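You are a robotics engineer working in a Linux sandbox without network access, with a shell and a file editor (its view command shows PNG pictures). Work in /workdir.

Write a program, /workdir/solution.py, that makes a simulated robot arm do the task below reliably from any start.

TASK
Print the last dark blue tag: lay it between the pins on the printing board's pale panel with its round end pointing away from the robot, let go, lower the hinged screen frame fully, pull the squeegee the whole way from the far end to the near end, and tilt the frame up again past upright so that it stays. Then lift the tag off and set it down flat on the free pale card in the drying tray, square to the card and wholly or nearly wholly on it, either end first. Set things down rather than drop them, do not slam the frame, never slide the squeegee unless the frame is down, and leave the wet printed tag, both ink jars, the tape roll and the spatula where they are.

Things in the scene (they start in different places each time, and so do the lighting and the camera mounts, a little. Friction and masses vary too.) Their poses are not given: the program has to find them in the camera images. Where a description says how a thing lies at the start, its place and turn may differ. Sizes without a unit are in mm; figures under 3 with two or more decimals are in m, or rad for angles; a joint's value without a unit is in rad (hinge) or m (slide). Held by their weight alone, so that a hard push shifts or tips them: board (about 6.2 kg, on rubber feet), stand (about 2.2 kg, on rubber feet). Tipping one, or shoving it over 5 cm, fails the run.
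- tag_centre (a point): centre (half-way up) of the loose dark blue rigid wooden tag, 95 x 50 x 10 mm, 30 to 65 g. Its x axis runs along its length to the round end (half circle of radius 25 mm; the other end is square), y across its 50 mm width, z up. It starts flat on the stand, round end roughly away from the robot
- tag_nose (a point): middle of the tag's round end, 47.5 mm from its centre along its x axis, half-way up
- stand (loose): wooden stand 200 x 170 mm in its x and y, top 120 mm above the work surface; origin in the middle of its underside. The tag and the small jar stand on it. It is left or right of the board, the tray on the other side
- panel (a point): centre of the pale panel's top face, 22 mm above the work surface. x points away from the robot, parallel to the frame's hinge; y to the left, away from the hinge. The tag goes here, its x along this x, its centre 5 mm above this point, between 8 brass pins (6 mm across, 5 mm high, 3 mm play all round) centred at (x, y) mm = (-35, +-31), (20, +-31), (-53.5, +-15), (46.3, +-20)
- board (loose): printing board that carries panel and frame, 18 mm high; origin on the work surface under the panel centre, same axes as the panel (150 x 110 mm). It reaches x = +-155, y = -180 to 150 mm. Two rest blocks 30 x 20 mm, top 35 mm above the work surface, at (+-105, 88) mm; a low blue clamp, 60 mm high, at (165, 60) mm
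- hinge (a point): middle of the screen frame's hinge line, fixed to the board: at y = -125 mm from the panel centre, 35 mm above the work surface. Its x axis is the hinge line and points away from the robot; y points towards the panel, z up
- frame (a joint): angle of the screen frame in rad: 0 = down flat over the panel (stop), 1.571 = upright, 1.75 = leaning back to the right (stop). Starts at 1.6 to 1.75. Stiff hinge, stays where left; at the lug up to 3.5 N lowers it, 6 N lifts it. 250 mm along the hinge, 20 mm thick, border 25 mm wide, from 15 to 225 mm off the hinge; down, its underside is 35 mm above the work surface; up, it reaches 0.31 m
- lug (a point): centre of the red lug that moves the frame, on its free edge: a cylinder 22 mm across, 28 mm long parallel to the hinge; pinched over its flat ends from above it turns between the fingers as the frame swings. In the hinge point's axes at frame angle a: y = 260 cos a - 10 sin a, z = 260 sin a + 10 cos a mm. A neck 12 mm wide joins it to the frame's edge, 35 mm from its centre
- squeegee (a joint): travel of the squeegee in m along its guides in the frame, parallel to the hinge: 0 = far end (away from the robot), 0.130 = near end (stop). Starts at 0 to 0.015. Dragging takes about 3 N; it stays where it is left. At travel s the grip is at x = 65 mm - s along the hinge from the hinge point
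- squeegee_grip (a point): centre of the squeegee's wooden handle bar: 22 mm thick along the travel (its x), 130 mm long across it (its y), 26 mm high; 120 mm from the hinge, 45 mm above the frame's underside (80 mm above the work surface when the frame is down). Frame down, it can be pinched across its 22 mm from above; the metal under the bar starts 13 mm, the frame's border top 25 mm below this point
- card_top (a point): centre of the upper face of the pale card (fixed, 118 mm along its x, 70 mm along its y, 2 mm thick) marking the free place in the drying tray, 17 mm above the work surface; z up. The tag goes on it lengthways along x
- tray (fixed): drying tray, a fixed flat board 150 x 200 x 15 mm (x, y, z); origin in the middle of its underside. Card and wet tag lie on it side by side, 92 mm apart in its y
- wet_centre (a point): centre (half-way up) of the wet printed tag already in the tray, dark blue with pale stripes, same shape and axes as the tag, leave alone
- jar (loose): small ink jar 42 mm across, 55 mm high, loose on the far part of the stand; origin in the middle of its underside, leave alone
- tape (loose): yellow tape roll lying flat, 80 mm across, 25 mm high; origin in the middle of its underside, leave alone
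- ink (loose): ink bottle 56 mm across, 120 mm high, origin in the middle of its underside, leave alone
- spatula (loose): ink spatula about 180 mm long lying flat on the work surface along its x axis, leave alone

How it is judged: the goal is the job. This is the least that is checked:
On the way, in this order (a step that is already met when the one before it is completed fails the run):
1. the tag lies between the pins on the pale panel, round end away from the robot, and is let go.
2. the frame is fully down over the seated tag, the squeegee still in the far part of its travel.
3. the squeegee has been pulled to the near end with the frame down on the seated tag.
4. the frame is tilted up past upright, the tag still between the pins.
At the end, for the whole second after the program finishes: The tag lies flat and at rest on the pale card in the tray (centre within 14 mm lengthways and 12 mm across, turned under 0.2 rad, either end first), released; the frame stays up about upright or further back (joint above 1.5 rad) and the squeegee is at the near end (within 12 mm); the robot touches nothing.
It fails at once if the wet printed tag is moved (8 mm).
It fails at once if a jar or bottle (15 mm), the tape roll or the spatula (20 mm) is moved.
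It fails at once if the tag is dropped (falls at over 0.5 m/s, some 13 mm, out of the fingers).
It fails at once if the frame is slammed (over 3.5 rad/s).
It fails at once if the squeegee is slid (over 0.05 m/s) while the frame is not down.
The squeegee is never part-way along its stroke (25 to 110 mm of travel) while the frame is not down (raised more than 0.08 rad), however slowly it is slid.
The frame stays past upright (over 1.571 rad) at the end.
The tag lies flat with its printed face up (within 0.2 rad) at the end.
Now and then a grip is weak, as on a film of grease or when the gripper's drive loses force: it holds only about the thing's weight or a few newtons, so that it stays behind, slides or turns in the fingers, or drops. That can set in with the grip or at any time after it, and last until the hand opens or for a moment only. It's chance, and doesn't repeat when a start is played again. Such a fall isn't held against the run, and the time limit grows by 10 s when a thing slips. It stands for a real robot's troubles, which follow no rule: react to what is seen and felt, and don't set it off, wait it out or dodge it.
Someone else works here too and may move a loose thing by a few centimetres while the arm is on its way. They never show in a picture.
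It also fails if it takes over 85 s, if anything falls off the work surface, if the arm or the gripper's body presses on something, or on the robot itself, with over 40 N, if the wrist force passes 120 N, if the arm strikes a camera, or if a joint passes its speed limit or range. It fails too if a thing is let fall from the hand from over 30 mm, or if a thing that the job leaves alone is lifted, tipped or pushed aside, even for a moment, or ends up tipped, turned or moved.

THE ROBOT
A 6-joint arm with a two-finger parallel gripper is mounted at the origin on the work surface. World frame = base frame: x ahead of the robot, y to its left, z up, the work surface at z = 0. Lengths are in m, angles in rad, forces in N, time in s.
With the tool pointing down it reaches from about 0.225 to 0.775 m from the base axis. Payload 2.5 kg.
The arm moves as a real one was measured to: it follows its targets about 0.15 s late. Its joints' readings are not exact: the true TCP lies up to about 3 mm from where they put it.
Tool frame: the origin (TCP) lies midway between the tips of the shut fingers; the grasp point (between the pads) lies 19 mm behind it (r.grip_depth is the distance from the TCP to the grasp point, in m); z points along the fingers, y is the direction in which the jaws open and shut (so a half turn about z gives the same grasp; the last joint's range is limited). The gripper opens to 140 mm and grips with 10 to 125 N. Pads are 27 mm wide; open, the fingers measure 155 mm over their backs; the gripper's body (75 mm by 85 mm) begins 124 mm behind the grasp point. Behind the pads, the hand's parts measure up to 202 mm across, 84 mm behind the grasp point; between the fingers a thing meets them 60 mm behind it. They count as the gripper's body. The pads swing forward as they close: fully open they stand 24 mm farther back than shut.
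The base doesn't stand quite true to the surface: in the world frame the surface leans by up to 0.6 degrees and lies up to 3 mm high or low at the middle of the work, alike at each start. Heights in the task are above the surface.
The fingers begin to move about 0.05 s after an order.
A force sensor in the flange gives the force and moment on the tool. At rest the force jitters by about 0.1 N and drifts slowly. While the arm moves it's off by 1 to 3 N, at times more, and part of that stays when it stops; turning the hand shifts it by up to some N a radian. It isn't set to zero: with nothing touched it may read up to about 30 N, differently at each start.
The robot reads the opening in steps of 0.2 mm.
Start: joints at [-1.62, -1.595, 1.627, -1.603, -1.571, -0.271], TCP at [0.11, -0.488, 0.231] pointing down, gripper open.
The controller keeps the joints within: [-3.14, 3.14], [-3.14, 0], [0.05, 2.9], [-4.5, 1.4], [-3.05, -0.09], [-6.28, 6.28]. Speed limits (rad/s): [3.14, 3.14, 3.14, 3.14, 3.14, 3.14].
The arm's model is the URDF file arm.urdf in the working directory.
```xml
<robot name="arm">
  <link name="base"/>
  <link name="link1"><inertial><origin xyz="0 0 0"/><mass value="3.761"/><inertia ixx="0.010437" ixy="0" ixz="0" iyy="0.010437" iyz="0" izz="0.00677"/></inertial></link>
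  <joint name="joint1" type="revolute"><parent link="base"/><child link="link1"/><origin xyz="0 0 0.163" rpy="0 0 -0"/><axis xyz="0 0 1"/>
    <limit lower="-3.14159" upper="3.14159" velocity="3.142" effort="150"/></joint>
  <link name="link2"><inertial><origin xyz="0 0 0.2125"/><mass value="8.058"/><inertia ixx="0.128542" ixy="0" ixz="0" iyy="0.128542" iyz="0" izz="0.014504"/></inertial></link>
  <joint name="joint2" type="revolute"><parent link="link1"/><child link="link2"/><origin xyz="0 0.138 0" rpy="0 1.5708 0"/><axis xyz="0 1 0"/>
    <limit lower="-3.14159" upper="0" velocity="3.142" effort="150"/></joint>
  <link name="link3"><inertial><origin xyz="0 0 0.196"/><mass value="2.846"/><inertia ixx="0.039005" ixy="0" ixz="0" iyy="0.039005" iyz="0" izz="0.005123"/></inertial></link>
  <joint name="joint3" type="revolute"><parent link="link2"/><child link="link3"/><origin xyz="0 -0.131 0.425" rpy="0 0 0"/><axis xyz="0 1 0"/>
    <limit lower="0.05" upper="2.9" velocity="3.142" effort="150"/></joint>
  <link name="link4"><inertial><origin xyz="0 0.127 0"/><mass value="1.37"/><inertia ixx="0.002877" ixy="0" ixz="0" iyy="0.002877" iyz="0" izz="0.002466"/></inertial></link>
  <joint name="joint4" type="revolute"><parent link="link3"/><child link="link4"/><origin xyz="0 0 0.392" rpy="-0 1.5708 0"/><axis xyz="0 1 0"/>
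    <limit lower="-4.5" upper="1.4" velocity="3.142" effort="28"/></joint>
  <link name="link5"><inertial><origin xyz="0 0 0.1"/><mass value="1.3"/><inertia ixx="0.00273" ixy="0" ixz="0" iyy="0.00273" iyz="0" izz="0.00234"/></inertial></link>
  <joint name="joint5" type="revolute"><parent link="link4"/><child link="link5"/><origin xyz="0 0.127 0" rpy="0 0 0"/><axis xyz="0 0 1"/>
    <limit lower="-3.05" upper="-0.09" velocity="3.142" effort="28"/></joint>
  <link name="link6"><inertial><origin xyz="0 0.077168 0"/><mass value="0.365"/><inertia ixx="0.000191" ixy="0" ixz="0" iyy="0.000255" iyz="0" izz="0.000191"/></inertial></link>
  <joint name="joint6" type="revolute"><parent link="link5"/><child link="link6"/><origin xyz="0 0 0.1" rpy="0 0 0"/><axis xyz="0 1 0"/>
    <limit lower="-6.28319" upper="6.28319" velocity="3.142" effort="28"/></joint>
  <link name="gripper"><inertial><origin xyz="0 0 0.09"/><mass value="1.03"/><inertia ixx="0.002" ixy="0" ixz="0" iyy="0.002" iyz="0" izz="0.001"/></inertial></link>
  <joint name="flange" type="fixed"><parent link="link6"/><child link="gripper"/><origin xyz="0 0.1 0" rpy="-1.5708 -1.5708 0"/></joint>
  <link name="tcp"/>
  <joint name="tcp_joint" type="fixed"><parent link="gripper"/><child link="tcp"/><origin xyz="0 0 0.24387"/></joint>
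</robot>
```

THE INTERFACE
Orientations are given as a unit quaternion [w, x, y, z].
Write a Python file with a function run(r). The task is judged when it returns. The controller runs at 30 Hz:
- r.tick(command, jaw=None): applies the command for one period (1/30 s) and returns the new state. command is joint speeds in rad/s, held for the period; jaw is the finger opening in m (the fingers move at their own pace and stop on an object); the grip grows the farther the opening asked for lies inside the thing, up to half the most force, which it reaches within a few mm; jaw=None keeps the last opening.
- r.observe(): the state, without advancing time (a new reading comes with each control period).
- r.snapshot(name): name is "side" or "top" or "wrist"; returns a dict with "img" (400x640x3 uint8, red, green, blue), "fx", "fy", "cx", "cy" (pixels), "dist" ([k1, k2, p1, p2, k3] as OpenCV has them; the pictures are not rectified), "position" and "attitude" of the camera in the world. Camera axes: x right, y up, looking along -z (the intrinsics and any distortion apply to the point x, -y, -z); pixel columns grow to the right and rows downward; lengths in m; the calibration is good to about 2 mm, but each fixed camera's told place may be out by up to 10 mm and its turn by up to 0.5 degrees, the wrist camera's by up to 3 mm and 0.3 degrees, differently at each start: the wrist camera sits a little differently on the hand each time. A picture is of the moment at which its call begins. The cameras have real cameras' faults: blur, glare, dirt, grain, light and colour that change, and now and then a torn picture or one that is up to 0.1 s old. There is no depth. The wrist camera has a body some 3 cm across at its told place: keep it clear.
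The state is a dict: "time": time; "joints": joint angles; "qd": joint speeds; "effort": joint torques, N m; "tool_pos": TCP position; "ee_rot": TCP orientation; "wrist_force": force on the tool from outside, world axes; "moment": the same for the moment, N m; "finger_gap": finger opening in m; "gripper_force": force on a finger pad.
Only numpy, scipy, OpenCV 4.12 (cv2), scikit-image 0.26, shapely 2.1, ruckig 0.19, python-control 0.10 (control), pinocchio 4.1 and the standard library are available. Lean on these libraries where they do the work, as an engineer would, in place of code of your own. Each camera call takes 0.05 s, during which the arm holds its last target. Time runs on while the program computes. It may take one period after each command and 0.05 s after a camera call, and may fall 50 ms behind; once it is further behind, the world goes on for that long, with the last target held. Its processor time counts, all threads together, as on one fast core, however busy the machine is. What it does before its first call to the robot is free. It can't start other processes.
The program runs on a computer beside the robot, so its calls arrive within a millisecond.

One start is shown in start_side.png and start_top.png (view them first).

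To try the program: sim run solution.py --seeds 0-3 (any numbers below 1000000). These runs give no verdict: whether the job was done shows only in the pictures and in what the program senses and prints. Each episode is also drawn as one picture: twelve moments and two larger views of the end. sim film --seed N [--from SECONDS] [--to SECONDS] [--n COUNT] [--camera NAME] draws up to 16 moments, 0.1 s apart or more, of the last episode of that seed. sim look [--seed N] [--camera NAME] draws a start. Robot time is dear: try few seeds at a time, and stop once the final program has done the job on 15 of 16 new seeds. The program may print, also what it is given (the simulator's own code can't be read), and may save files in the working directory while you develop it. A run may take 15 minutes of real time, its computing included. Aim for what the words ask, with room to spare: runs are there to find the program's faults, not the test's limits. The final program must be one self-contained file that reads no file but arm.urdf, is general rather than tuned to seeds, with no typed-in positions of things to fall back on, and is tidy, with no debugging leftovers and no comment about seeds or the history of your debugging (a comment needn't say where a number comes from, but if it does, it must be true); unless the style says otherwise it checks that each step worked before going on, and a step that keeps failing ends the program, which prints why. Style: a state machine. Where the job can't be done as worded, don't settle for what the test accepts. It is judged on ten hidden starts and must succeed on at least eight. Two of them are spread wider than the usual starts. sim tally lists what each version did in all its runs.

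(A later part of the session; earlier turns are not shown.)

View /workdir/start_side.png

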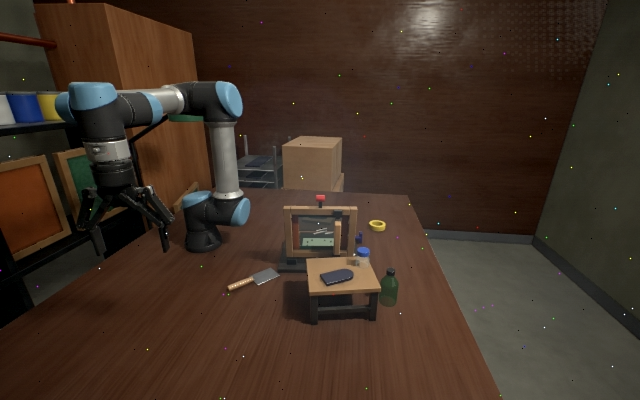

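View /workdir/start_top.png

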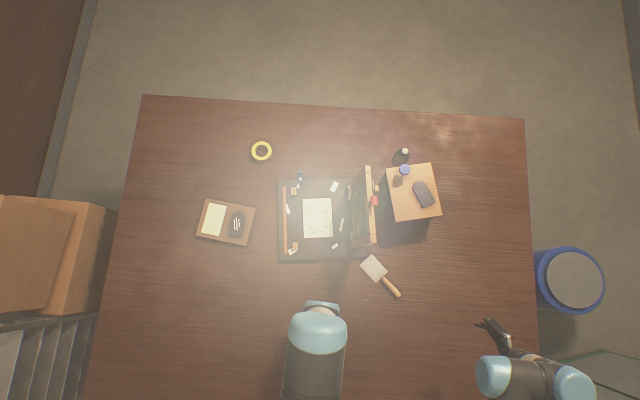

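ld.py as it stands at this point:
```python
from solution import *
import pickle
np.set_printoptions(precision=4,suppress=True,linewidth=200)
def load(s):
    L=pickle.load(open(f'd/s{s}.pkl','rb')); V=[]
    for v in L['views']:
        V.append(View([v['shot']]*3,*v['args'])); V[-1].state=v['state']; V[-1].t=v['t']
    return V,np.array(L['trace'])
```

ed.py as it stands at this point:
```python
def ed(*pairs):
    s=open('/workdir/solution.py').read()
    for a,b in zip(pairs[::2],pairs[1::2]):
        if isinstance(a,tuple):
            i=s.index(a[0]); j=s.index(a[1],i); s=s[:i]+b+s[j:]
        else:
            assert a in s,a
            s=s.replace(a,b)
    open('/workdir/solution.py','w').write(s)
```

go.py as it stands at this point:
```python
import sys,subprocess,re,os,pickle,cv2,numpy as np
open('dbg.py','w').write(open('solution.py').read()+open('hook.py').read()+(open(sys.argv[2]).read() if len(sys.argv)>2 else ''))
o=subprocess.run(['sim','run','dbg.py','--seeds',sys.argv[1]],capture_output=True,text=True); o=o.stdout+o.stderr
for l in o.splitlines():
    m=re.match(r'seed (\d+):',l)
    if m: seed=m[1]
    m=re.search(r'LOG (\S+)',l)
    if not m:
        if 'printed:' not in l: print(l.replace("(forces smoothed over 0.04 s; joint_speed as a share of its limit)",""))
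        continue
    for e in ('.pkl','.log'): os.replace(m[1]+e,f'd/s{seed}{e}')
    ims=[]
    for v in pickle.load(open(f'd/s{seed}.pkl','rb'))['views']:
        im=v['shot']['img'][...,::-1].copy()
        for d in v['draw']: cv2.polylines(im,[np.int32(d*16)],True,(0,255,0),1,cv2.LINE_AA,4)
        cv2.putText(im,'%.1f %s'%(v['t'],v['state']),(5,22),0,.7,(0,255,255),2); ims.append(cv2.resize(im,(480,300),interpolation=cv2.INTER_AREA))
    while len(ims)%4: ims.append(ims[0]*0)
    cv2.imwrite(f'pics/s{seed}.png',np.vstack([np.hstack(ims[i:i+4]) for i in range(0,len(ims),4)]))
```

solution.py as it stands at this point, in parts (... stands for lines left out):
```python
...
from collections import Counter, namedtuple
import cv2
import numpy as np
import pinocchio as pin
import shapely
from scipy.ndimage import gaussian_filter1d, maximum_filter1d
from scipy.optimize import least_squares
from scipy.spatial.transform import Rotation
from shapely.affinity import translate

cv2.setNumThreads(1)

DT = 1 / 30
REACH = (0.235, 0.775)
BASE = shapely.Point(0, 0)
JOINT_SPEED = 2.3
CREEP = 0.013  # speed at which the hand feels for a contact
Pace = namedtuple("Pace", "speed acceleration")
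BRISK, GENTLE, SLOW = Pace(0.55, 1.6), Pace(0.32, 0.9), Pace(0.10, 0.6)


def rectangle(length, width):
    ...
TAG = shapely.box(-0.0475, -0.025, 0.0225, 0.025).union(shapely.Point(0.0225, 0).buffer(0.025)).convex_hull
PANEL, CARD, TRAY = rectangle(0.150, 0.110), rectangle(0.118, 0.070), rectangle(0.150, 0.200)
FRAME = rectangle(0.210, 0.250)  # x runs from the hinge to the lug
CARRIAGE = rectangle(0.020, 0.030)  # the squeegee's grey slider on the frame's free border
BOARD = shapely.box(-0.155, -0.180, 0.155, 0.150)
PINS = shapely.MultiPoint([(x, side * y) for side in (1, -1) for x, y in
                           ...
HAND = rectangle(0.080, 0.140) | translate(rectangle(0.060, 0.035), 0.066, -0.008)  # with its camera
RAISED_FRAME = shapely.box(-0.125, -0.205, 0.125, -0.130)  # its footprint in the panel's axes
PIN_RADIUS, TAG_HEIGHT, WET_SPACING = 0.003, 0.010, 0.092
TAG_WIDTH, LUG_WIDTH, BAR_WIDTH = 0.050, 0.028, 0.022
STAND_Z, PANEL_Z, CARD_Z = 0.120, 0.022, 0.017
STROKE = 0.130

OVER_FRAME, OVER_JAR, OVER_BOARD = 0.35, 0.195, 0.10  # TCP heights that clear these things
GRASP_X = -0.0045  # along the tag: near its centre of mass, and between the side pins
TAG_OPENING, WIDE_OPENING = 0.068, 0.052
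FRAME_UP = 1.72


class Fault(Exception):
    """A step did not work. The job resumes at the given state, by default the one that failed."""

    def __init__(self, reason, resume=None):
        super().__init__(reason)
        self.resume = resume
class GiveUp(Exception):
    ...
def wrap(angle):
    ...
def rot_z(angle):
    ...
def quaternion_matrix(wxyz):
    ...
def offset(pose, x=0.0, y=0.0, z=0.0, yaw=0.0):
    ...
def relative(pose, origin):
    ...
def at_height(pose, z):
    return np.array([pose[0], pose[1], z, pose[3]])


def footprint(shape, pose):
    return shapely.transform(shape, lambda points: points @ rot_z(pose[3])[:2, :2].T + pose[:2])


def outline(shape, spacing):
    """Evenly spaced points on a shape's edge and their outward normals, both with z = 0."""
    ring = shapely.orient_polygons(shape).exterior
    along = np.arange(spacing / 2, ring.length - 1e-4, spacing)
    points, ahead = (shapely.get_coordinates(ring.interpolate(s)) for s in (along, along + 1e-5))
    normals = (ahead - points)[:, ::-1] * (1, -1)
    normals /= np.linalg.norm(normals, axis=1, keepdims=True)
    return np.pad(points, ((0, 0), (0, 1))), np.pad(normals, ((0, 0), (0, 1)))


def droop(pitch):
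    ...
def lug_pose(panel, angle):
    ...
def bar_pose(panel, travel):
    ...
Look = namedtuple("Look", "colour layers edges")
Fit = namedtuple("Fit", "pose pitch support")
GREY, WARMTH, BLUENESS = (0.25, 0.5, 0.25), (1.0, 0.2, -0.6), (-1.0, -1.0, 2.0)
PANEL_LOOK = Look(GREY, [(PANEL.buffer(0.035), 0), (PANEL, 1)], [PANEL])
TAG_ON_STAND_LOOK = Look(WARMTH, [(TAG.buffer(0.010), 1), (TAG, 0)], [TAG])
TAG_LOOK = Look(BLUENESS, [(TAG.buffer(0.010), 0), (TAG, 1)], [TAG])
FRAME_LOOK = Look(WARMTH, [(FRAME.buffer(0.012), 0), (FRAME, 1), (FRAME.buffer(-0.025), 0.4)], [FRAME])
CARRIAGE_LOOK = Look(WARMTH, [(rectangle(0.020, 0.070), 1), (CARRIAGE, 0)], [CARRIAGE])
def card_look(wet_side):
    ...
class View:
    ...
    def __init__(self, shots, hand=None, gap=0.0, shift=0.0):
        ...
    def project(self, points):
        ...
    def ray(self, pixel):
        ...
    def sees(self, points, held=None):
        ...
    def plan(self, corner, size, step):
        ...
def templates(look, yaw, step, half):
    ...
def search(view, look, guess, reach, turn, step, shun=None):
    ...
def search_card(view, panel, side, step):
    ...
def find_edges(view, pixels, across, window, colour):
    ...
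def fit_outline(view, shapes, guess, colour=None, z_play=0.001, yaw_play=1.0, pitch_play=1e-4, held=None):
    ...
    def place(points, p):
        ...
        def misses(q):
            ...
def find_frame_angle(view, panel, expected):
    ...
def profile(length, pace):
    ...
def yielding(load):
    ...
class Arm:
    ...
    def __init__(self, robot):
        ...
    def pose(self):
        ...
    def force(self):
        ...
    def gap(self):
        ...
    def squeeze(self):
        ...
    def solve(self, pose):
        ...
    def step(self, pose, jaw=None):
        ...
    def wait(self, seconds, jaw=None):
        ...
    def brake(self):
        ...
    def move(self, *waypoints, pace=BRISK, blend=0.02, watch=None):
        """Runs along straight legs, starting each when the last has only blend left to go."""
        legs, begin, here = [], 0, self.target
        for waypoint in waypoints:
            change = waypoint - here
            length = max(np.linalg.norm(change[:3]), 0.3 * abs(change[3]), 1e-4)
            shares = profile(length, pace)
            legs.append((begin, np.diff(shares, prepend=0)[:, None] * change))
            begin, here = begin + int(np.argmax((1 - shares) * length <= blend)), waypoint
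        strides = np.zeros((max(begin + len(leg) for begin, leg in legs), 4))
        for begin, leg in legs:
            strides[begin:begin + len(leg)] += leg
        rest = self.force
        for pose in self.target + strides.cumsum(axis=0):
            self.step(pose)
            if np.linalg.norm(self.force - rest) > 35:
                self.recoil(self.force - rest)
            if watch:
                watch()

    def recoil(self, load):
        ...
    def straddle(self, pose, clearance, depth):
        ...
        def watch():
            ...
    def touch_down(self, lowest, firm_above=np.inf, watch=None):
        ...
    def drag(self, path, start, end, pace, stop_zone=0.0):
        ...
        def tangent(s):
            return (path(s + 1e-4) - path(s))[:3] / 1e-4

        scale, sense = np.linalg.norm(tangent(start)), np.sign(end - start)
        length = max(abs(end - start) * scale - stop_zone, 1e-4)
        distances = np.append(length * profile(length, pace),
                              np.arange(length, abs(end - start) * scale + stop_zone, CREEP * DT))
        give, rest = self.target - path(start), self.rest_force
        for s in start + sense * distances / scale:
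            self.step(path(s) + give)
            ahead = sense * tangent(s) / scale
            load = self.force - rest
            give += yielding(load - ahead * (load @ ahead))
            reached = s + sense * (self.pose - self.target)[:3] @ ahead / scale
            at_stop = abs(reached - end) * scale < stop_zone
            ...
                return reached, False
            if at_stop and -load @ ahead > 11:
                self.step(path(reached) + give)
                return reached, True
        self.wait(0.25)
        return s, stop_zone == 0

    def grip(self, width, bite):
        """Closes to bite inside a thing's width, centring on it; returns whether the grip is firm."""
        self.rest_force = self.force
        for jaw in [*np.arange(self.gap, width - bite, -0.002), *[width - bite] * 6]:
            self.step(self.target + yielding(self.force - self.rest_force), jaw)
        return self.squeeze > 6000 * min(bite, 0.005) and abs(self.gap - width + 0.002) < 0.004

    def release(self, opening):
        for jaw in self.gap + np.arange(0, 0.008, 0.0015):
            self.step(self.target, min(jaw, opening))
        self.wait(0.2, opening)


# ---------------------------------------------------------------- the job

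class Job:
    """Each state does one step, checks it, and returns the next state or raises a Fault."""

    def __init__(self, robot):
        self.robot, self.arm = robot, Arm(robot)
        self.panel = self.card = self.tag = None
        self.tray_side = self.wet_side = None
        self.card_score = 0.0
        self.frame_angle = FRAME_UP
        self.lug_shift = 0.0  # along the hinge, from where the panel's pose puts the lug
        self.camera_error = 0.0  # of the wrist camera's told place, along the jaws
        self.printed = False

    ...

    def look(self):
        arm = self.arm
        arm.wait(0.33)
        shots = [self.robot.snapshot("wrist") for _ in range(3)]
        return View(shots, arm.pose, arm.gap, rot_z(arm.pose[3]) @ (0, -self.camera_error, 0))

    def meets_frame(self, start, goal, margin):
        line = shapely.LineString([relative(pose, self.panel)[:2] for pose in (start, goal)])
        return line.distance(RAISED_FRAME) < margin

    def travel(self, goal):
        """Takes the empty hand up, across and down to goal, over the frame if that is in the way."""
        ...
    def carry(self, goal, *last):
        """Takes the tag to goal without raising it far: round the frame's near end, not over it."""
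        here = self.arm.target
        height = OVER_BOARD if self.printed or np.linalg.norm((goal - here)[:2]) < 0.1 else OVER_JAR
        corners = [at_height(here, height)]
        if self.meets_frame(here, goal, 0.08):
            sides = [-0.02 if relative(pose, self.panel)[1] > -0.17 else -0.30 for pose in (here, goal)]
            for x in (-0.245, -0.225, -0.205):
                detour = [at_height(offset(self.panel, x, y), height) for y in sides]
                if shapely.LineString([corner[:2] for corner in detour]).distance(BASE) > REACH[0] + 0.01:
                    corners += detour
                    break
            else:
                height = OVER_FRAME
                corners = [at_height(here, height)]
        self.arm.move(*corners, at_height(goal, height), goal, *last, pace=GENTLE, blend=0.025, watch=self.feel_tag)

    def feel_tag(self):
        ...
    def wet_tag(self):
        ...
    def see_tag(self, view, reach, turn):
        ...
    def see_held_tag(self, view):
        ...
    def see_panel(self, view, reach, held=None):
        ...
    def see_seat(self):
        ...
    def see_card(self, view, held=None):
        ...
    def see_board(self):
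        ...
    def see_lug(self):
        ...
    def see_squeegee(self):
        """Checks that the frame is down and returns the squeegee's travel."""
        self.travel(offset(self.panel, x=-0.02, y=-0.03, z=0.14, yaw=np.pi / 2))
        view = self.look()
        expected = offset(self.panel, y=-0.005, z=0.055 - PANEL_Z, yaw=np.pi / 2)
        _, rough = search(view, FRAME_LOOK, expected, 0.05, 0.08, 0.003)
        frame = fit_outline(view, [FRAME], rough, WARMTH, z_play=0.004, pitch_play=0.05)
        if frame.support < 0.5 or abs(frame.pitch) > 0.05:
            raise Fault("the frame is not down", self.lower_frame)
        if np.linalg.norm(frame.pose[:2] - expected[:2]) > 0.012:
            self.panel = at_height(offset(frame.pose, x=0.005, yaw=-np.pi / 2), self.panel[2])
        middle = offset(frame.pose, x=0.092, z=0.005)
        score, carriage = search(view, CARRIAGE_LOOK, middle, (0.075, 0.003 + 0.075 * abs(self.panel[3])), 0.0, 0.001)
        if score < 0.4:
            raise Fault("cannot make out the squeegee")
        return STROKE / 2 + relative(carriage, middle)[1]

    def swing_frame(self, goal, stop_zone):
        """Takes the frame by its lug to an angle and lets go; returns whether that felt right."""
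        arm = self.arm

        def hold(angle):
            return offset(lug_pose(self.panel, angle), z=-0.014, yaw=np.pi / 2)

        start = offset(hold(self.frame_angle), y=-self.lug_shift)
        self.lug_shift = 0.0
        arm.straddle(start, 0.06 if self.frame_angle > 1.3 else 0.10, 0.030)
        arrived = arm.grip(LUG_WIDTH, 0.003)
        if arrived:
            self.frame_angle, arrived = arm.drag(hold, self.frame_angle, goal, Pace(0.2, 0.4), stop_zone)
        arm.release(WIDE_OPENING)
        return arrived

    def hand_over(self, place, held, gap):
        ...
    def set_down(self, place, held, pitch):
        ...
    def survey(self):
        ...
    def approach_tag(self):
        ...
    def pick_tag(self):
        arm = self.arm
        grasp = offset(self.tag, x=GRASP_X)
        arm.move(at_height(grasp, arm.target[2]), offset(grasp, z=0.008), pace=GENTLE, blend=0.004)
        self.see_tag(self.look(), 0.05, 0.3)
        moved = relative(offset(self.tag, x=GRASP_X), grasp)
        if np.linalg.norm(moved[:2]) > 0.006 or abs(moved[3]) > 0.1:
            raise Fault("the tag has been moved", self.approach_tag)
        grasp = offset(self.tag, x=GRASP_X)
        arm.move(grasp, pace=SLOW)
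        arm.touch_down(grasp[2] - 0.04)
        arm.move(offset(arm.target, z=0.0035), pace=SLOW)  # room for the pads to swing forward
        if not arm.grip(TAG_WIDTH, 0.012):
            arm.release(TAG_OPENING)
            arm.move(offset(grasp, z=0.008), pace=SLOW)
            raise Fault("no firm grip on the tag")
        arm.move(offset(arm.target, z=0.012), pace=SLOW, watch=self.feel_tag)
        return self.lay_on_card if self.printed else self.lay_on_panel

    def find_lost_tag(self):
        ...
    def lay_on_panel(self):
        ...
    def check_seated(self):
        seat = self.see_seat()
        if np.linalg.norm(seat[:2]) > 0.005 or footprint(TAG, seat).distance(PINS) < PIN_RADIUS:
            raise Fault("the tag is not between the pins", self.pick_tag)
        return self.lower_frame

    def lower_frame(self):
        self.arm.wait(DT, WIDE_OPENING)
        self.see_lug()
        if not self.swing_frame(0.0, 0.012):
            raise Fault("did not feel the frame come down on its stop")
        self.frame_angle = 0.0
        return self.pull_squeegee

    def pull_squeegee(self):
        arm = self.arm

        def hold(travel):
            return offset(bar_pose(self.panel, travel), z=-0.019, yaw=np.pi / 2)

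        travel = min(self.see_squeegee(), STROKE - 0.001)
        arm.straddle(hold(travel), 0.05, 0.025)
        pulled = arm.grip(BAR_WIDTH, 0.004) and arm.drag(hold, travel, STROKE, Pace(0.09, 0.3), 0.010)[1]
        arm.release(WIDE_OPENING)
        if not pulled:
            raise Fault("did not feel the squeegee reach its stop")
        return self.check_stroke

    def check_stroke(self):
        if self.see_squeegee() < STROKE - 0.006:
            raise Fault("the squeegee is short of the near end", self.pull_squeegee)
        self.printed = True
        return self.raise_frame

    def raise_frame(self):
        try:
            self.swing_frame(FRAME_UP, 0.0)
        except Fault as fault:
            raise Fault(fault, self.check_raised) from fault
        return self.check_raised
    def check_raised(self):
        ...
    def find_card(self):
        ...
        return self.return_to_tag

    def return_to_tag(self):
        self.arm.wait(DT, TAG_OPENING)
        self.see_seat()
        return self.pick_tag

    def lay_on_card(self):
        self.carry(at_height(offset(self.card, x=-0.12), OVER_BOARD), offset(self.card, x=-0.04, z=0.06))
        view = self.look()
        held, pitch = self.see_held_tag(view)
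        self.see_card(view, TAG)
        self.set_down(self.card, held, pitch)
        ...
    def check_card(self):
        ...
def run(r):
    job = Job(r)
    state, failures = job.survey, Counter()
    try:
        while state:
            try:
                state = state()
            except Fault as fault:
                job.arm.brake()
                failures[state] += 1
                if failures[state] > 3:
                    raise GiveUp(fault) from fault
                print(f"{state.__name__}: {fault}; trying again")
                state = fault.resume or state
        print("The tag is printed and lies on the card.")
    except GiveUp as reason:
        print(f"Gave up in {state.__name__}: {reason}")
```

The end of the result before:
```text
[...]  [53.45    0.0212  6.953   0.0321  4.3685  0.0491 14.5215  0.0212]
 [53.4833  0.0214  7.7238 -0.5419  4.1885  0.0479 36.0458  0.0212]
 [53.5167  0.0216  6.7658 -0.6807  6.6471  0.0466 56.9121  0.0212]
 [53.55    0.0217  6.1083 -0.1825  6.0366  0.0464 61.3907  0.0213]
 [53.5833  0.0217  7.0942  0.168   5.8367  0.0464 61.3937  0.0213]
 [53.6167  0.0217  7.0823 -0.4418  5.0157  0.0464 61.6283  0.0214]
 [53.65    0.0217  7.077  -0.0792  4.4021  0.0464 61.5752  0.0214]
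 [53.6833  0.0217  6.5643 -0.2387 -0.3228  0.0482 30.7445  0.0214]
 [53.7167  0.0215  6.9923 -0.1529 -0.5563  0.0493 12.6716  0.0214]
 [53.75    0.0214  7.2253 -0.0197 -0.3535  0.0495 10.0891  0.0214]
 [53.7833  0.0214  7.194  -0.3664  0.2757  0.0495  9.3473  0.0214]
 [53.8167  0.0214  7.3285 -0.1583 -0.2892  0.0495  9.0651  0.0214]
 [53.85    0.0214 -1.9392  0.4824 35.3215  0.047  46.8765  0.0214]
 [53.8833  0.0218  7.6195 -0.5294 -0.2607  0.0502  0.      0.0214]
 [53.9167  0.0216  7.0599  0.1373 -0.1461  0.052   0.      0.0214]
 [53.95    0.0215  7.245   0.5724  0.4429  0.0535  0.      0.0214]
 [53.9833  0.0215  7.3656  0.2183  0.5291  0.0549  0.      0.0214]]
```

```bash
cd /workdir; grep -E "FRAME'|PANEL'" d/s5.log; python3 -c "
from ld import *
V,T=load(5); print(T[(T[:,0]>20)&(T[:,0]<25.)][::8,:12]);print(T[(T[:,0]>35.)&(T[:,0]<36.3)][::2,:12])"
```

```text
   fit ['PANEL'] [ 0.525   0.0452  0.0219 -0.0562] pitch 0.000 sup 1.00 rel [ 0.05    0.0004 -0.0601 -0.0007]
   fit ['PANEL'] [ 0.5258  0.0474  0.0221 -0.0551] pitch 0.000 sup 1.00 rel [ 0.006   0.0006 -0.0159  0.0012]
   fit ['PANEL'] [ 0.5252  0.047   0.022  -0.0549] pitch 0.000 sup 1.00 rel [ 0.0446 -0.0002 -0.0701  0.0007]
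   fit ['PANEL'] [ 0.5256  0.0456  0.022  -0.0558] pitch 0.000 sup 1.00 rel [ 0.1886 -0.0753 -0.328  -1.5708]
   fit ['FRAME'] [0.5236 0.0432 0.0508 1.517 ] pitch -0.000 sup 0.94 rel [ 0.026  -0.0185 -0.1112  0.0013]
   fit ['FRAME'] [0.5235 0.0432 0.0508 1.5164] pitch -0.000 sup 0.94 rel [ 0.0261 -0.0187 -0.1112  0.0006]
   fit ['PANEL'] [ 0.5257  0.0457  0.022  -0.0573] pitch 0.000 sup 1.00 rel [ 0.1887 -0.0753 -0.3281 -1.5731]
   fit ['PANEL'] [ 0.5253  0.0471  0.0218 -0.0557] pitch -0.000 sup 1.00 rel [ 0.0451  0.0001 -0.0703 -0.0007]
[[ 20.0083   0.5179  -0.1341   0.2752   2.0661 -27.1143   0.0092   0.0264  35.8841   0.5182  -0.1341   0.2751]
 [ 20.275    0.5179  -0.1338   0.2753   3.9153 -31.4353  -3.8816   0.0264  35.7411   0.5184  -0.1296   0.2761]
 [ 20.5417   0.5186  -0.1184   0.2782   1.1611 -33.4321  -2.2756   0.0264  35.9015   0.52    -0.1      0.2804]
 [ 20.8083   0.5207  -0.0761   0.2813  -5.3357 -32.6027   2.6672   0.0264  36.6388   0.5222  -0.0487   0.2797]
 [ 21.075    0.5227  -0.0239   0.2758  -4.623  -31.2123   5.2427   0.0264  37.0915   0.5241   0.0029   0.2691]
 [ 21.3417   0.5247   0.0266   0.2602  -3.013  -26.24     8.597    0.0264  37.6745   0.5259   0.0513   0.2483]
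 [ 21.6083   0.5264   0.0732   0.2348  -5.6725 -24.7307   7.7854   0.0264  38.3166   0.5274   0.0946   0.2183]
 [ 21.875    0.5277   0.1137   0.2006  -1.9801 -20.9534   6.5418   0.0264  38.9654   0.5285   0.1312   0.18  ]
 [ 22.1417   0.5288   0.1467   0.1589  -1.5924 -18.0555   5.0296   0.0264  39.6636   0.5293   0.1593   0.1352]
 [ 22.4083   0.5294   0.1707   0.1114  -0.0554 -16.3913   4.6877   0.0264  40.2545   0.5297   0.1779   0.0861]
 [ 22.675    0.5295   0.1833   0.0679   2.5286 -16.8628   0.842    0.0264  40.591    0.5297   0.1849   0.0531]
 [ 22.9417   0.5296   0.1866   0.0484   3.5447 -20.903   -1.5491   0.0264  40.6702   0.5298   0.1864   0.046 ]
 [ 23.2083   0.5296   0.1872   0.0444   3.0626 -23.0806  -0.4846   0.0264  40.6675   0.5298   0.187    0.0425]
 [ 23.475    0.5296   0.1876   0.0409   2.7059 -23.5301  -0.1284   0.0264  40.6699   0.5297   0.1874   0.0391]
 [ 23.7417   0.5296   0.1879   0.0375   2.8437 -23.8609  -1.1203   0.0264  40.6855   0.5297   0.1877   0.0356]
 [ 24.0083   0.5296   0.1882   0.034    2.7393 -23.581   -0.5835   0.0264  40.7036   0.5297   0.188    0.0321]
 [ 24.275    0.5296   0.1884   0.0305   2.868  -23.9282  -0.6487   0.0264  40.7305   0.5297   0.1882   0.0287]
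 [ 24.5417   0.5295   0.1887   0.0271   3.2978 -23.2645  -1.0127   0.0264  40.754    0.5297   0.1884   0.0252]
 [ 24.8083   0.5296   0.1885   0.0263   5.707  -26.9704  -3.9015   0.0305   0.       0.5296   0.1884   0.0264]]
[[ 35.0083   0.5327   0.1818   0.0526   5.6699 -26.542   -4.3952   0.052    0.       0.5326   0.1818   0.0437]
 [ 35.075    0.5327   0.1818   0.0483   5.2631 -26.8327  -4.373    0.052    0.       0.5326   0.1818   0.039 ]
 [ 35.1417   0.5327   0.1818   0.0438   5.3515 -26.4228  -3.7353   0.052    0.       0.5326   0.1818   0.0346]
 [ 35.2083   0.5326   0.1818   0.0393   5.4687 -26.9471  -4.4599   0.052    0.       0.5326   0.1818   0.0317]
 [ 35.275    0.5326   0.1818   0.0354   5.3366 -26.9802  -4.555    0.052    0.       0.5326   0.1818   0.031 ]
 [ 35.3417   0.5325   0.1818   0.0329   5.0405 -26.919   -4.2834   0.052    0.       0.5326   0.1818   0.031 ]
 [ 35.4083   0.5325   0.1818   0.0317   5.7358 -25.7699  -3.5534   0.052    0.       0.5326   0.1818   0.031 ]
 [ 35.475    0.5326   0.1818   0.0312   5.6879 -26.7233  -3.9322   0.0506   0.       0.5326   0.1818   0.031 ]
 [ 35.5417   0.5326   0.1818   0.0311   5.5219 -26.4368  -3.8084   0.0466   0.       0.5326   0.1818   0.031 ]
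 [ 35.6083   0.5326   0.1818   0.031    5.3563 -26.5504  -3.6557   0.0426   0.       0.5326   0.1818   0.031 ]
 [ 35.675    0.5326   0.1818   0.031    5.4527 -26.7634  -3.6656   0.0388   0.       0.5326   0.1818   0.031 ]
 [ 35.7417   0.5326   0.1818   0.031    3.7761 -26.8935  -1.1698   0.0347   1.3559   0.5326   0.1818   0.031 ]
 [ 35.8083   0.5316   0.1819   0.0308 -15.28   -27.8448  14.8637   0.0309  10.202    0.5324   0.1818   0.0311]
 [ 35.875    0.5303   0.182    0.0308 -29.2965 -28.3269  24.6806   0.0273  17.8029   0.5317   0.1818   0.0318]
 [ 35.9417   0.53     0.182    0.0312 -14.8394 -27.7228   9.1936   0.0264  36.7013   0.5309   0.1818   0.0325]
 [ 36.0083   0.5297   0.182    0.0314  -5.56   -27.0596  -3.7723   0.0264  36.2314   0.5304   0.1818   0.0327]
 [ 36.075    0.5295   0.182    0.0316   0.9907 -25.7326 -10.6991   0.0264  36.0123   0.5302   0.1818   0.0329]
 [ 36.1417   0.5294   0.182    0.0318   2.8738 -25.4972 -10.6583   0.0264  36.0352   0.5302   0.1817   0.0342]
 [ 36.2083   0.5294   0.1819   0.0326   4.1399 -25.7597 -11.0818   0.0264  36.0294   0.5302   0.1816   0.0373]
 [ 36.275    0.5294   0.1818   0.0343   4.7252 -25.91   -12.2789   0.0264  35.982    0.5302   0.1813   0.0421]]
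```

```bash
cd /workdir; python3 - <<'E'
from ed import ed
ed(("    def grip(","    def release"),'''    def grip(self, width, bite):
        """Closes to bite inside a thing's width, centring on it; returns whether the grip is firm."""
        self.rest_force = self.force
        for _ in range(3):
            jaw = self.gap
            while jaw > width - bite:
                load = self.force - self.rest_force
                jaw = max(jaw - (0.002 if np.linalg.norm(load[:2]) < 6 else 0.0004), width - bite)
                self.step(self.target + yielding(load), jaw)
            for _ in range(4):
                self.step(self.target + yielding(self.force - self.rest_force))
            if abs(self.gap - width + 0.002) > 0.004 or self.squeeze == 0:
                return False
            if self.squeeze > PAD_STIFFNESS * min(bite, 0.005) / 2:
                return True
            print("The grip feels weak; gripping again")
            self.release(width + 0.010)
        return False

''',"CREEP = ","PAD_STIFFNESS = 12000  # N of grip for each m that the jaws are asked to close inside a thing\nCREEP = ",
"            give += yielding(load - ahead * (load @ ahead))\n","            give += yielding(load - ahead * (load @ ahead))\n            give[:3] -= 0.1 * ahead * (give[:3] @ ahead)\n",
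'''        self.lug_shift = 0.0
        arm.straddle''',"        arm.straddle",
'''Pace(0.2, 0.4), stop_zone)
''','''Pace(0.2, 0.4), stop_zone)
            self.lug_shift = relative(arm.pose, self.panel)[0]
''',"failures[state] > 3","failures[state] > RETRIES","FRAME_UP = 1.72\n","FRAME_UP = 1.72\nRETRIES = 4\n")
E
python3 go.py 7-14
```

```text
seed 7: ran (57.98 s, 1.86 s of it while the program computed)
  peaks : {'wrist_N': 21.3, 'joint_speed': 0.64}
    seat [-0.0008 -0.0002  0.0098 -0.0029]
    frame 1.686
    card [-0.0011  0.0001  0.0117 -0.0019]
    56.7 The tag is printed and lies on the card.
seed 8: ran (57.92 s, 1.83 s of it while the program computed)
  peaks : {'wrist_N': 21.36, 'joint_speed': 0.72}; upsets: ['board was moved 16 mm at 11.2 s']
    6.4 The grip feels weak; gripping again
    seat [ 0.     -0.0001  0.0096 -0.0021]
    frame 1.690
    card [-0.0009 -0.      0.0105  0.0001]
    56.6 The tag is printed and lies on the card.
seed 9: ran (58.16 s, 1.88 s of it while the program computed)
  peaks : {'wrist_N': 24.53, 'joint_speed': 0.56}; upsets: ['board was moved 22 mm at 10.7 s']
    seat [ 0.0001 -0.0003  0.0098 -0.0102]
    frame 1.686
    card [-0.0003 -0.0001  0.0119 -0.0028]
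    56.9 The tag is printed and lies on the card.
seed 10: ran (57.11 s, 1.86 s of it while the program computed)
  peaks : {'wrist_N': 23.19, 'joint_speed': 0.7}
    seat [-0.0005 -0.0001  0.0095 -0.0022]
    frame 1.694
    card [-0.0003  0.0005  0.0113  0.0013]
    55.8 The tag is printed and lies on the card.
seed 11: ran (58.53 s, 1.88 s of it while the program computed)
  peaks : {'wrist_N': 64.56, 'joint_speed': 0.56}
    2.1 approach_tag: the hand ran into something; trying again
    seat [-0.001  -0.0002  0.0097 -0.0027]
    frame 1.694
    card [ 0.0009 -0.0018  0.01    0.0025]
    57.2 The tag is printed and lies on the card.
seed 12: ran (57.13 s, 1.88 s of it while the program computed)
  peaks : {'wrist_N': 16.49, 'joint_speed': 0.69}
    seat [0.0001 0.     0.0097 0.0032]
    frame 1.684
    card [-0.0006  0.0003  0.0101  0.002 ]
    55.8 The tag is printed and lies on the card.
seed 13: ran (58.3 s, 1.92 s of it while the program computed)
  peaks : {'wrist_N': 20.63, 'joint_speed': 0.72}; upsets: ['board was moved 32 mm at 10.5 s']
    seat [-0.0002 -0.0001  0.0097 -0.0074]
    frame 1.686
    card [-0.0018 -0.0008  0.0119  0.0083]
    57.0 The tag is printed and lies on the card.
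seed 14: ran (56.93 s, 1.82 s of it while the program computed)
  peaks : {'wrist_N': 26.0, 'joint_speed': 0.7}
    seat [-0.0012  0.0002  0.01   -0.0039]
    frame 1.688
    card [-0.0014  0.0002  0.0105 -0.0041]
    55.6 The tag is printed and lies on the card.
seed 7 drawn, picture: /workdir/pics/film_27_7.png
seed 8 drawn, picture: /workdir/pics/film_27_8.png
seed 9 drawn, picture: /workdir/pics/film_27_9.png
seed 10 drawn, picture: /workdir/pics/film_27_10.png
seed 11 drawn, picture: /workdir/pics/film_27_11.png
seed 12 drawn, picture: /workdir/pics/film_27_12.png
seed 13 drawn, picture: /workdir/pics/film_27_13.png
seed 14 drawn, picture: /workdir/pics/film_27_14.png
8 run
```

```bash
cd /workdir; head -12 d/s11.log; grep -m1 "PANEL'" d/s11.log; python3 -c "
from ld import *
V,T=load(11); print(T[(T[:,0]<2.4)][::2,:12])"; f=$(sim film --seed 11 --from 1.2 --to 2.6 --n 8 --camera side | grep -o '/workdir.*png'); cp $f pics/m.png
```

View /workdir/pics/m.png

```text
0.0 survey
0.6 approach_tag
!! approach_tag: the hand ran into something; trying again
2.1 approach_tag
   search ['TAG_LOOK'] 0.91 [0.397 0.266 0.13  0.375]
   fit ['TAG'] [0.3957 0.2651 0.1296 0.3586] pitch -0.001 sup 0.99 rel [ 0.0315 -0.0055 -0.0706 -0.0164]
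4.9 pick_tag
   search ['TAG_LOOK'] 0.82 [0.3957 0.2651 0.1296 0.3586]
   fit ['TAG'] [0.3957 0.2654 0.1291 0.3572] pitch -0.002 sup 1.00 rel [ 0.0046  0.0003 -0.0086 -0.0014]
   7.8 touch_down None gap 0.0681 sq 1.9 dF [ 5.   3.3 16.5]
   8.7 grip True gap 0.0464 sq 61.8 dF [ 5.4  1.9 14. ]
9.0 lay_on_panel
   fit ['PANEL'] [ 0.5037 -0.011   0.0218 -0.1099] pitch 0.000 sup 1.00 rel [ 0.0637  0.001  -0.0603  0.0012]
[[  0.675    0.11    -0.4878   0.2312 -14.4474   8.9815 -10.6882   0.14     0.       0.11    -0.4878   0.2312]
 [  0.7417   0.1101  -0.4877   0.2312 -14.3327   8.5556 -11.2083   0.1301   0.       0.1112  -0.486    0.2312]
 [  0.8083   0.1105  -0.487    0.2312 -14.692    7.8403 -10.9956   0.1136   0.       0.1157  -0.4793   0.2312]
 [  0.875    0.1127  -0.4837   0.231  -14.908    6.2951 -11.0194   0.0968   0.       0.1239  -0.4674   0.2312]
 [  0.9417   0.1178  -0.4763   0.231  -14.6161   6.1653 -11.0892   0.0802   0.       0.1357  -0.4501   0.2312]
 [  1.0083   0.1262  -0.4643   0.2311 -15.6959   7.3123  -9.6266   0.0683   0.       0.1512  -0.4276   0.2312]
 [  1.075    0.1383  -0.4472   0.2312 -15.4905   7.5922 -11.1425   0.0681   0.       0.1699  -0.4001   0.2312]
 [  1.1417   0.1539  -0.4251   0.2314 -15.0992   7.9138 -14.0389   0.0681   0.       0.1899  -0.3709   0.2312]
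 [  1.2083   0.1721  -0.3993   0.2316 -13.39     9.5379 -10.9645   0.0681   0.       0.2099  -0.3417   0.2312]
 [  1.275    0.1915  -0.3716   0.2317 -14.8097   9.8768 -11.4595   0.0681   0.       0.2298  -0.3125   0.2312]
 [  1.3417   0.2114  -0.343    0.2317 -14.8132   8.0328 -12.1775   0.0681   0.       0.2498  -0.2833   0.2312]
 [  1.4083   0.2314  -0.3141   0.2317 -13.0408   6.5849 -12.7338   0.0681   0.       0.2698  -0.254    0.2312]
 [  1.475    0.2514  -0.2851   0.2316 -12.8101   7.2335 -12.0353   0.0681   0.       0.2898  -0.2248   0.2312]
 [  1.5417   0.2714  -0.2561   0.2315 -12.7463   8.8323 -11.1837   0.0681   0.       0.3094  -0.1961   0.2312]
 [  1.6083   0.2912  -0.2272   0.2314 -15.4405   8.3672 -10.9993   0.0681   0.       0.3267  -0.1708   0.2312]
 [  1.675    0.3097  -0.1999   0.2314 -12.9024  10.2496 -10.5514   0.0681   0.       0.3403  -0.1509   0.2312]
 [  1.7417   0.3257  -0.1757   0.2314 -12.1922  10.5577  -9.505    0.0681   0.       0.3503  -0.1358   0.2312]
 [  1.8417   0.3387  -0.1502   0.2324 -39.3547  13.422    4.8638   0.0679  15.4463   0.3286  -0.1657   0.2341]
 [  1.9083   0.3391  -0.1514   0.2327 -11.2134  10.1972 -11.4443   0.0681   0.       0.3286  -0.1657   0.2341]
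 [  1.975    0.334   -0.1589   0.2334 -13.4514   8.5854 -11.2566   0.0681   0.       0.3286  -0.1657   0.2341]
 [  2.0417   0.3309  -0.1629   0.2338 -12.1963   8.8478 -10.2516   0.0681   0.       0.3286  -0.1657   0.2341]
 [  2.1083   0.3295  -0.1646   0.234  -12.6998   9.7534  -9.771    0.0681   0.       0.3286  -0.1657   0.2341]
 [  2.175    0.329   -0.1653   0.2341 -12.5023   9.7461 -10.8654   0.0681   0.       0.3286  -0.1657   0.2341]
 [  2.2417   0.3287  -0.1656   0.2341 -12.4543   9.7275 -10.5751   0.0681   0.       0.3286  -0.1657   0.236 ]
 [  2.3083   0.3286  -0.1656   0.2349 -12.6982   8.9023 -11.321    0.0681   0.       0.3286  -0.1657   0.2432]
 [  2.375    0.3285  -0.1655   0.2384 -12.0164   9.5272 -12.477    0.0681   0.       0.3286  -0.1657   0.256 ]]
```

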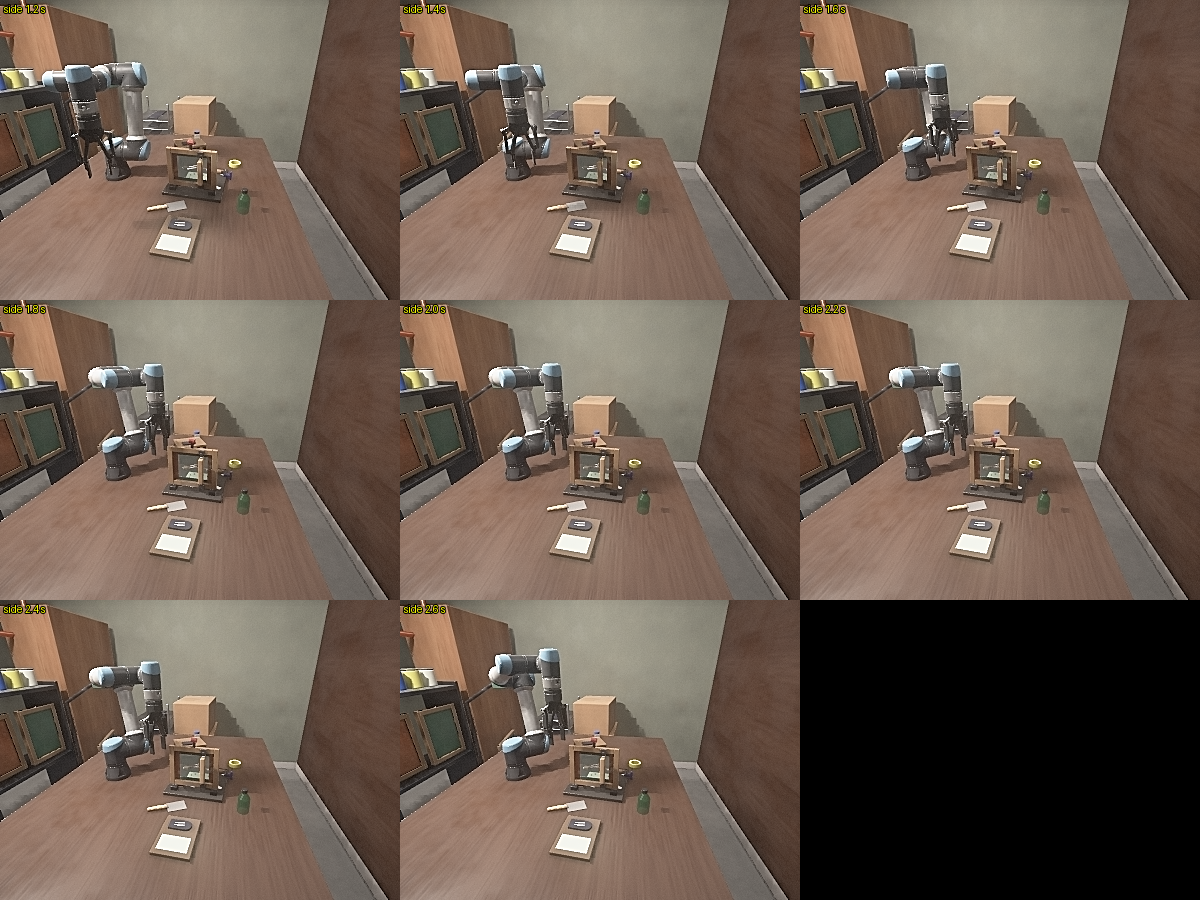

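```bash
cd /workdir; python3 - <<'E'
from ed import ed
ed(("    def meets_frame","    def carry"),'''    def meets_frame(self, poses, margin):
        return track(poses).distance(footprint(RAISED_FRAME, self.panel)) < margin

    def travel(self, goal):
        """Takes the empty hand up, across and down to goal: round the base and over the frame."""
        route = [self.arm.target, goal]
        nearest = np.array(shapely.shortest_line(track(route), BASE).coords[0])
        radius = np.linalg.norm(nearest)
        if radius + 0.05 < min(BASE_BERTH, *(np.linalg.norm(pose[:2]) for pose in route)):
            route.insert(1, np.append(nearest * BASE_BERTH / radius, np.mean(route, axis=0)[2:]))
        height = max(pose[2] for pose in route)
        if self.frame_angle > 0.05 and track(route).length > 0.05 and self.meets_frame(route, 0.12):
            height = max(height, OVER_FRAME)
        self.arm.move(*(at_height(pose, height) for pose in route), goal)

''',"self.meets_frame(here, goal, 0.08)","self.meets_frame([here, goal], 0.09)",
"shapely.LineString([corner[:2] for corner in detour])","track(detour)",
"def outline(",'''def track(poses):
    return shapely.LineString([pose[:2] for pose in poses])


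def outline(''',"BASE = shapely.Point(0, 0)","BASE, BASE_BERTH = shapely.Point(0, 0), 0.38","0.3 * abs(change[3])","0.34 * abs(change[3])",
"abs(frame.pitch) > 0.05","abs(frame.pitch) > 0.03")
E
cat > inj.py <<'E'

_st2=Arm.step; _I={}; _rng=np.random.default_rng()
def _s2(self,p,jaw=None):
    s=_L.get('s'); t=self.state['time']
    if jaw is not None: _I['jaw']=jaw
    lim={'lay_on_panel':(1.0,2.6),'lower_frame':(.9,2.6),'raise_frame':(.7,2.2),'lay_on_card':(.8,2.0),'pull_squeegee':(.8,1.4)}
    if 'pick' not in _I: _I['pick']=[_rng.choice(['lay_on_panel','lay_on_card']),_rng.choice(['lower_frame','raise_frame','pull_squeegee'])]
    if s in _I['pick'] and s not in _I and self.squeeze>25: _I[s]=t+_rng.uniform(*lim[s]); _print('inject',s,round(_I[s],1))
    if s in _I and 0<t-_I[s]<.2: jaw=_I['jaw']+.016
    elif 'jaw' in _I: jaw=_I['jaw']
    _st2(self,p,jaw)
Arm.step=_s2
E
python3 go.py 11-14 inj.py
```

```text
seed 11: ran (73.0 s, 2.38 s of it while the program computed)
  peaks : {'wrist_N': 22.18, 'joint_speed': 0.64}
    inject lay_on_panel 10.0
    10.6 lay_on_panel: the tag slipped out of the fingers; trying again
    18.3 The grip feels weak; gripping again
    seat [ 0.0017 -0.0005  0.0096  0.0002]
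    inject lower_frame 33.0
    33.7 lower_frame: did not feel the frame come down on its stop; trying again
    frame 1.692
    card [ 0.0011 -0.0019  0.0101  0.0022]
    71.7 The tag is printed and lies on the card.
seed 12: ran (71.67 s, 2.42 s of it while the program computed)
  peaks : {'wrist_N': 17.83, 'joint_speed': 0.6}
    inject lay_on_panel 9.7
    10.3 lay_on_panel: the tag slipped out of the fingers; trying again
    seat [ 0.0024  0.0001  0.0096 -0.0156]
    inject lower_frame 31.8
    32.6 lower_frame: did not feel the frame come down on its stop; trying again
    frame 1.684
    card [-0.0005  0.0004  0.0099 -0.0025]
    70.4 The tag is printed and lies on the card.
seed 13: ran (73.54 s, 2.36 s of it while the program computed)
  peaks : {'wrist_N': 23.32, 'joint_speed': 0.63}; upsets: ['board was moved 32 mm at 20.7 s']
    inject lay_on_panel 8.7
    9.4 lay_on_panel: the tag slipped out of the fingers; trying again
    seat [-0.0002 -0.0002  0.0097 -0.0085]
    inject lower_frame 33.0
    33.8 lower_frame: did not feel the frame come down on its stop; trying again
    frame 1.684
    card [-0.0019 -0.0004  0.0118  0.0052]
    72.2 The tag is printed and lies on the card.
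seed 14: ran (72.93 s, 3.11 s of it while the program computed)
  peaks : {'wrist_N': 24.62, 'joint_speed': 0.61}
    seat [-0.001   0.0001  0.01   -0.0045]
    inject pull_squeegee 29.6
    30.3 pull_squeegee: did not feel the squeegee reach its stop; trying again
    frame 1.688
    53.4 The grip feels weak; gripping again
    inject lay_on_card 56.6
    57.0 lay_on_card: the tag slipped out of the fingers; trying again
    62.5 pick_tag: the tag has been moved; trying again
    64.7 pick_tag: the tag has been moved; trying again
    67.0 pick_tag: the tag has been moved; trying again
    69.3 pick_tag: the tag has been moved; trying again
    71.6 Gave up in pick_tag: the tag has been moved
seed 11 drawn, picture: /workdir/pics/film_31_11.png
seed 12 drawn, picture: /workdir/pics/film_31_12.png
seed 13 drawn, picture: /workdir/pics/film_31_13.png
seed 14 drawn, picture: /workdir/pics/film_31_14.png
4 run
```

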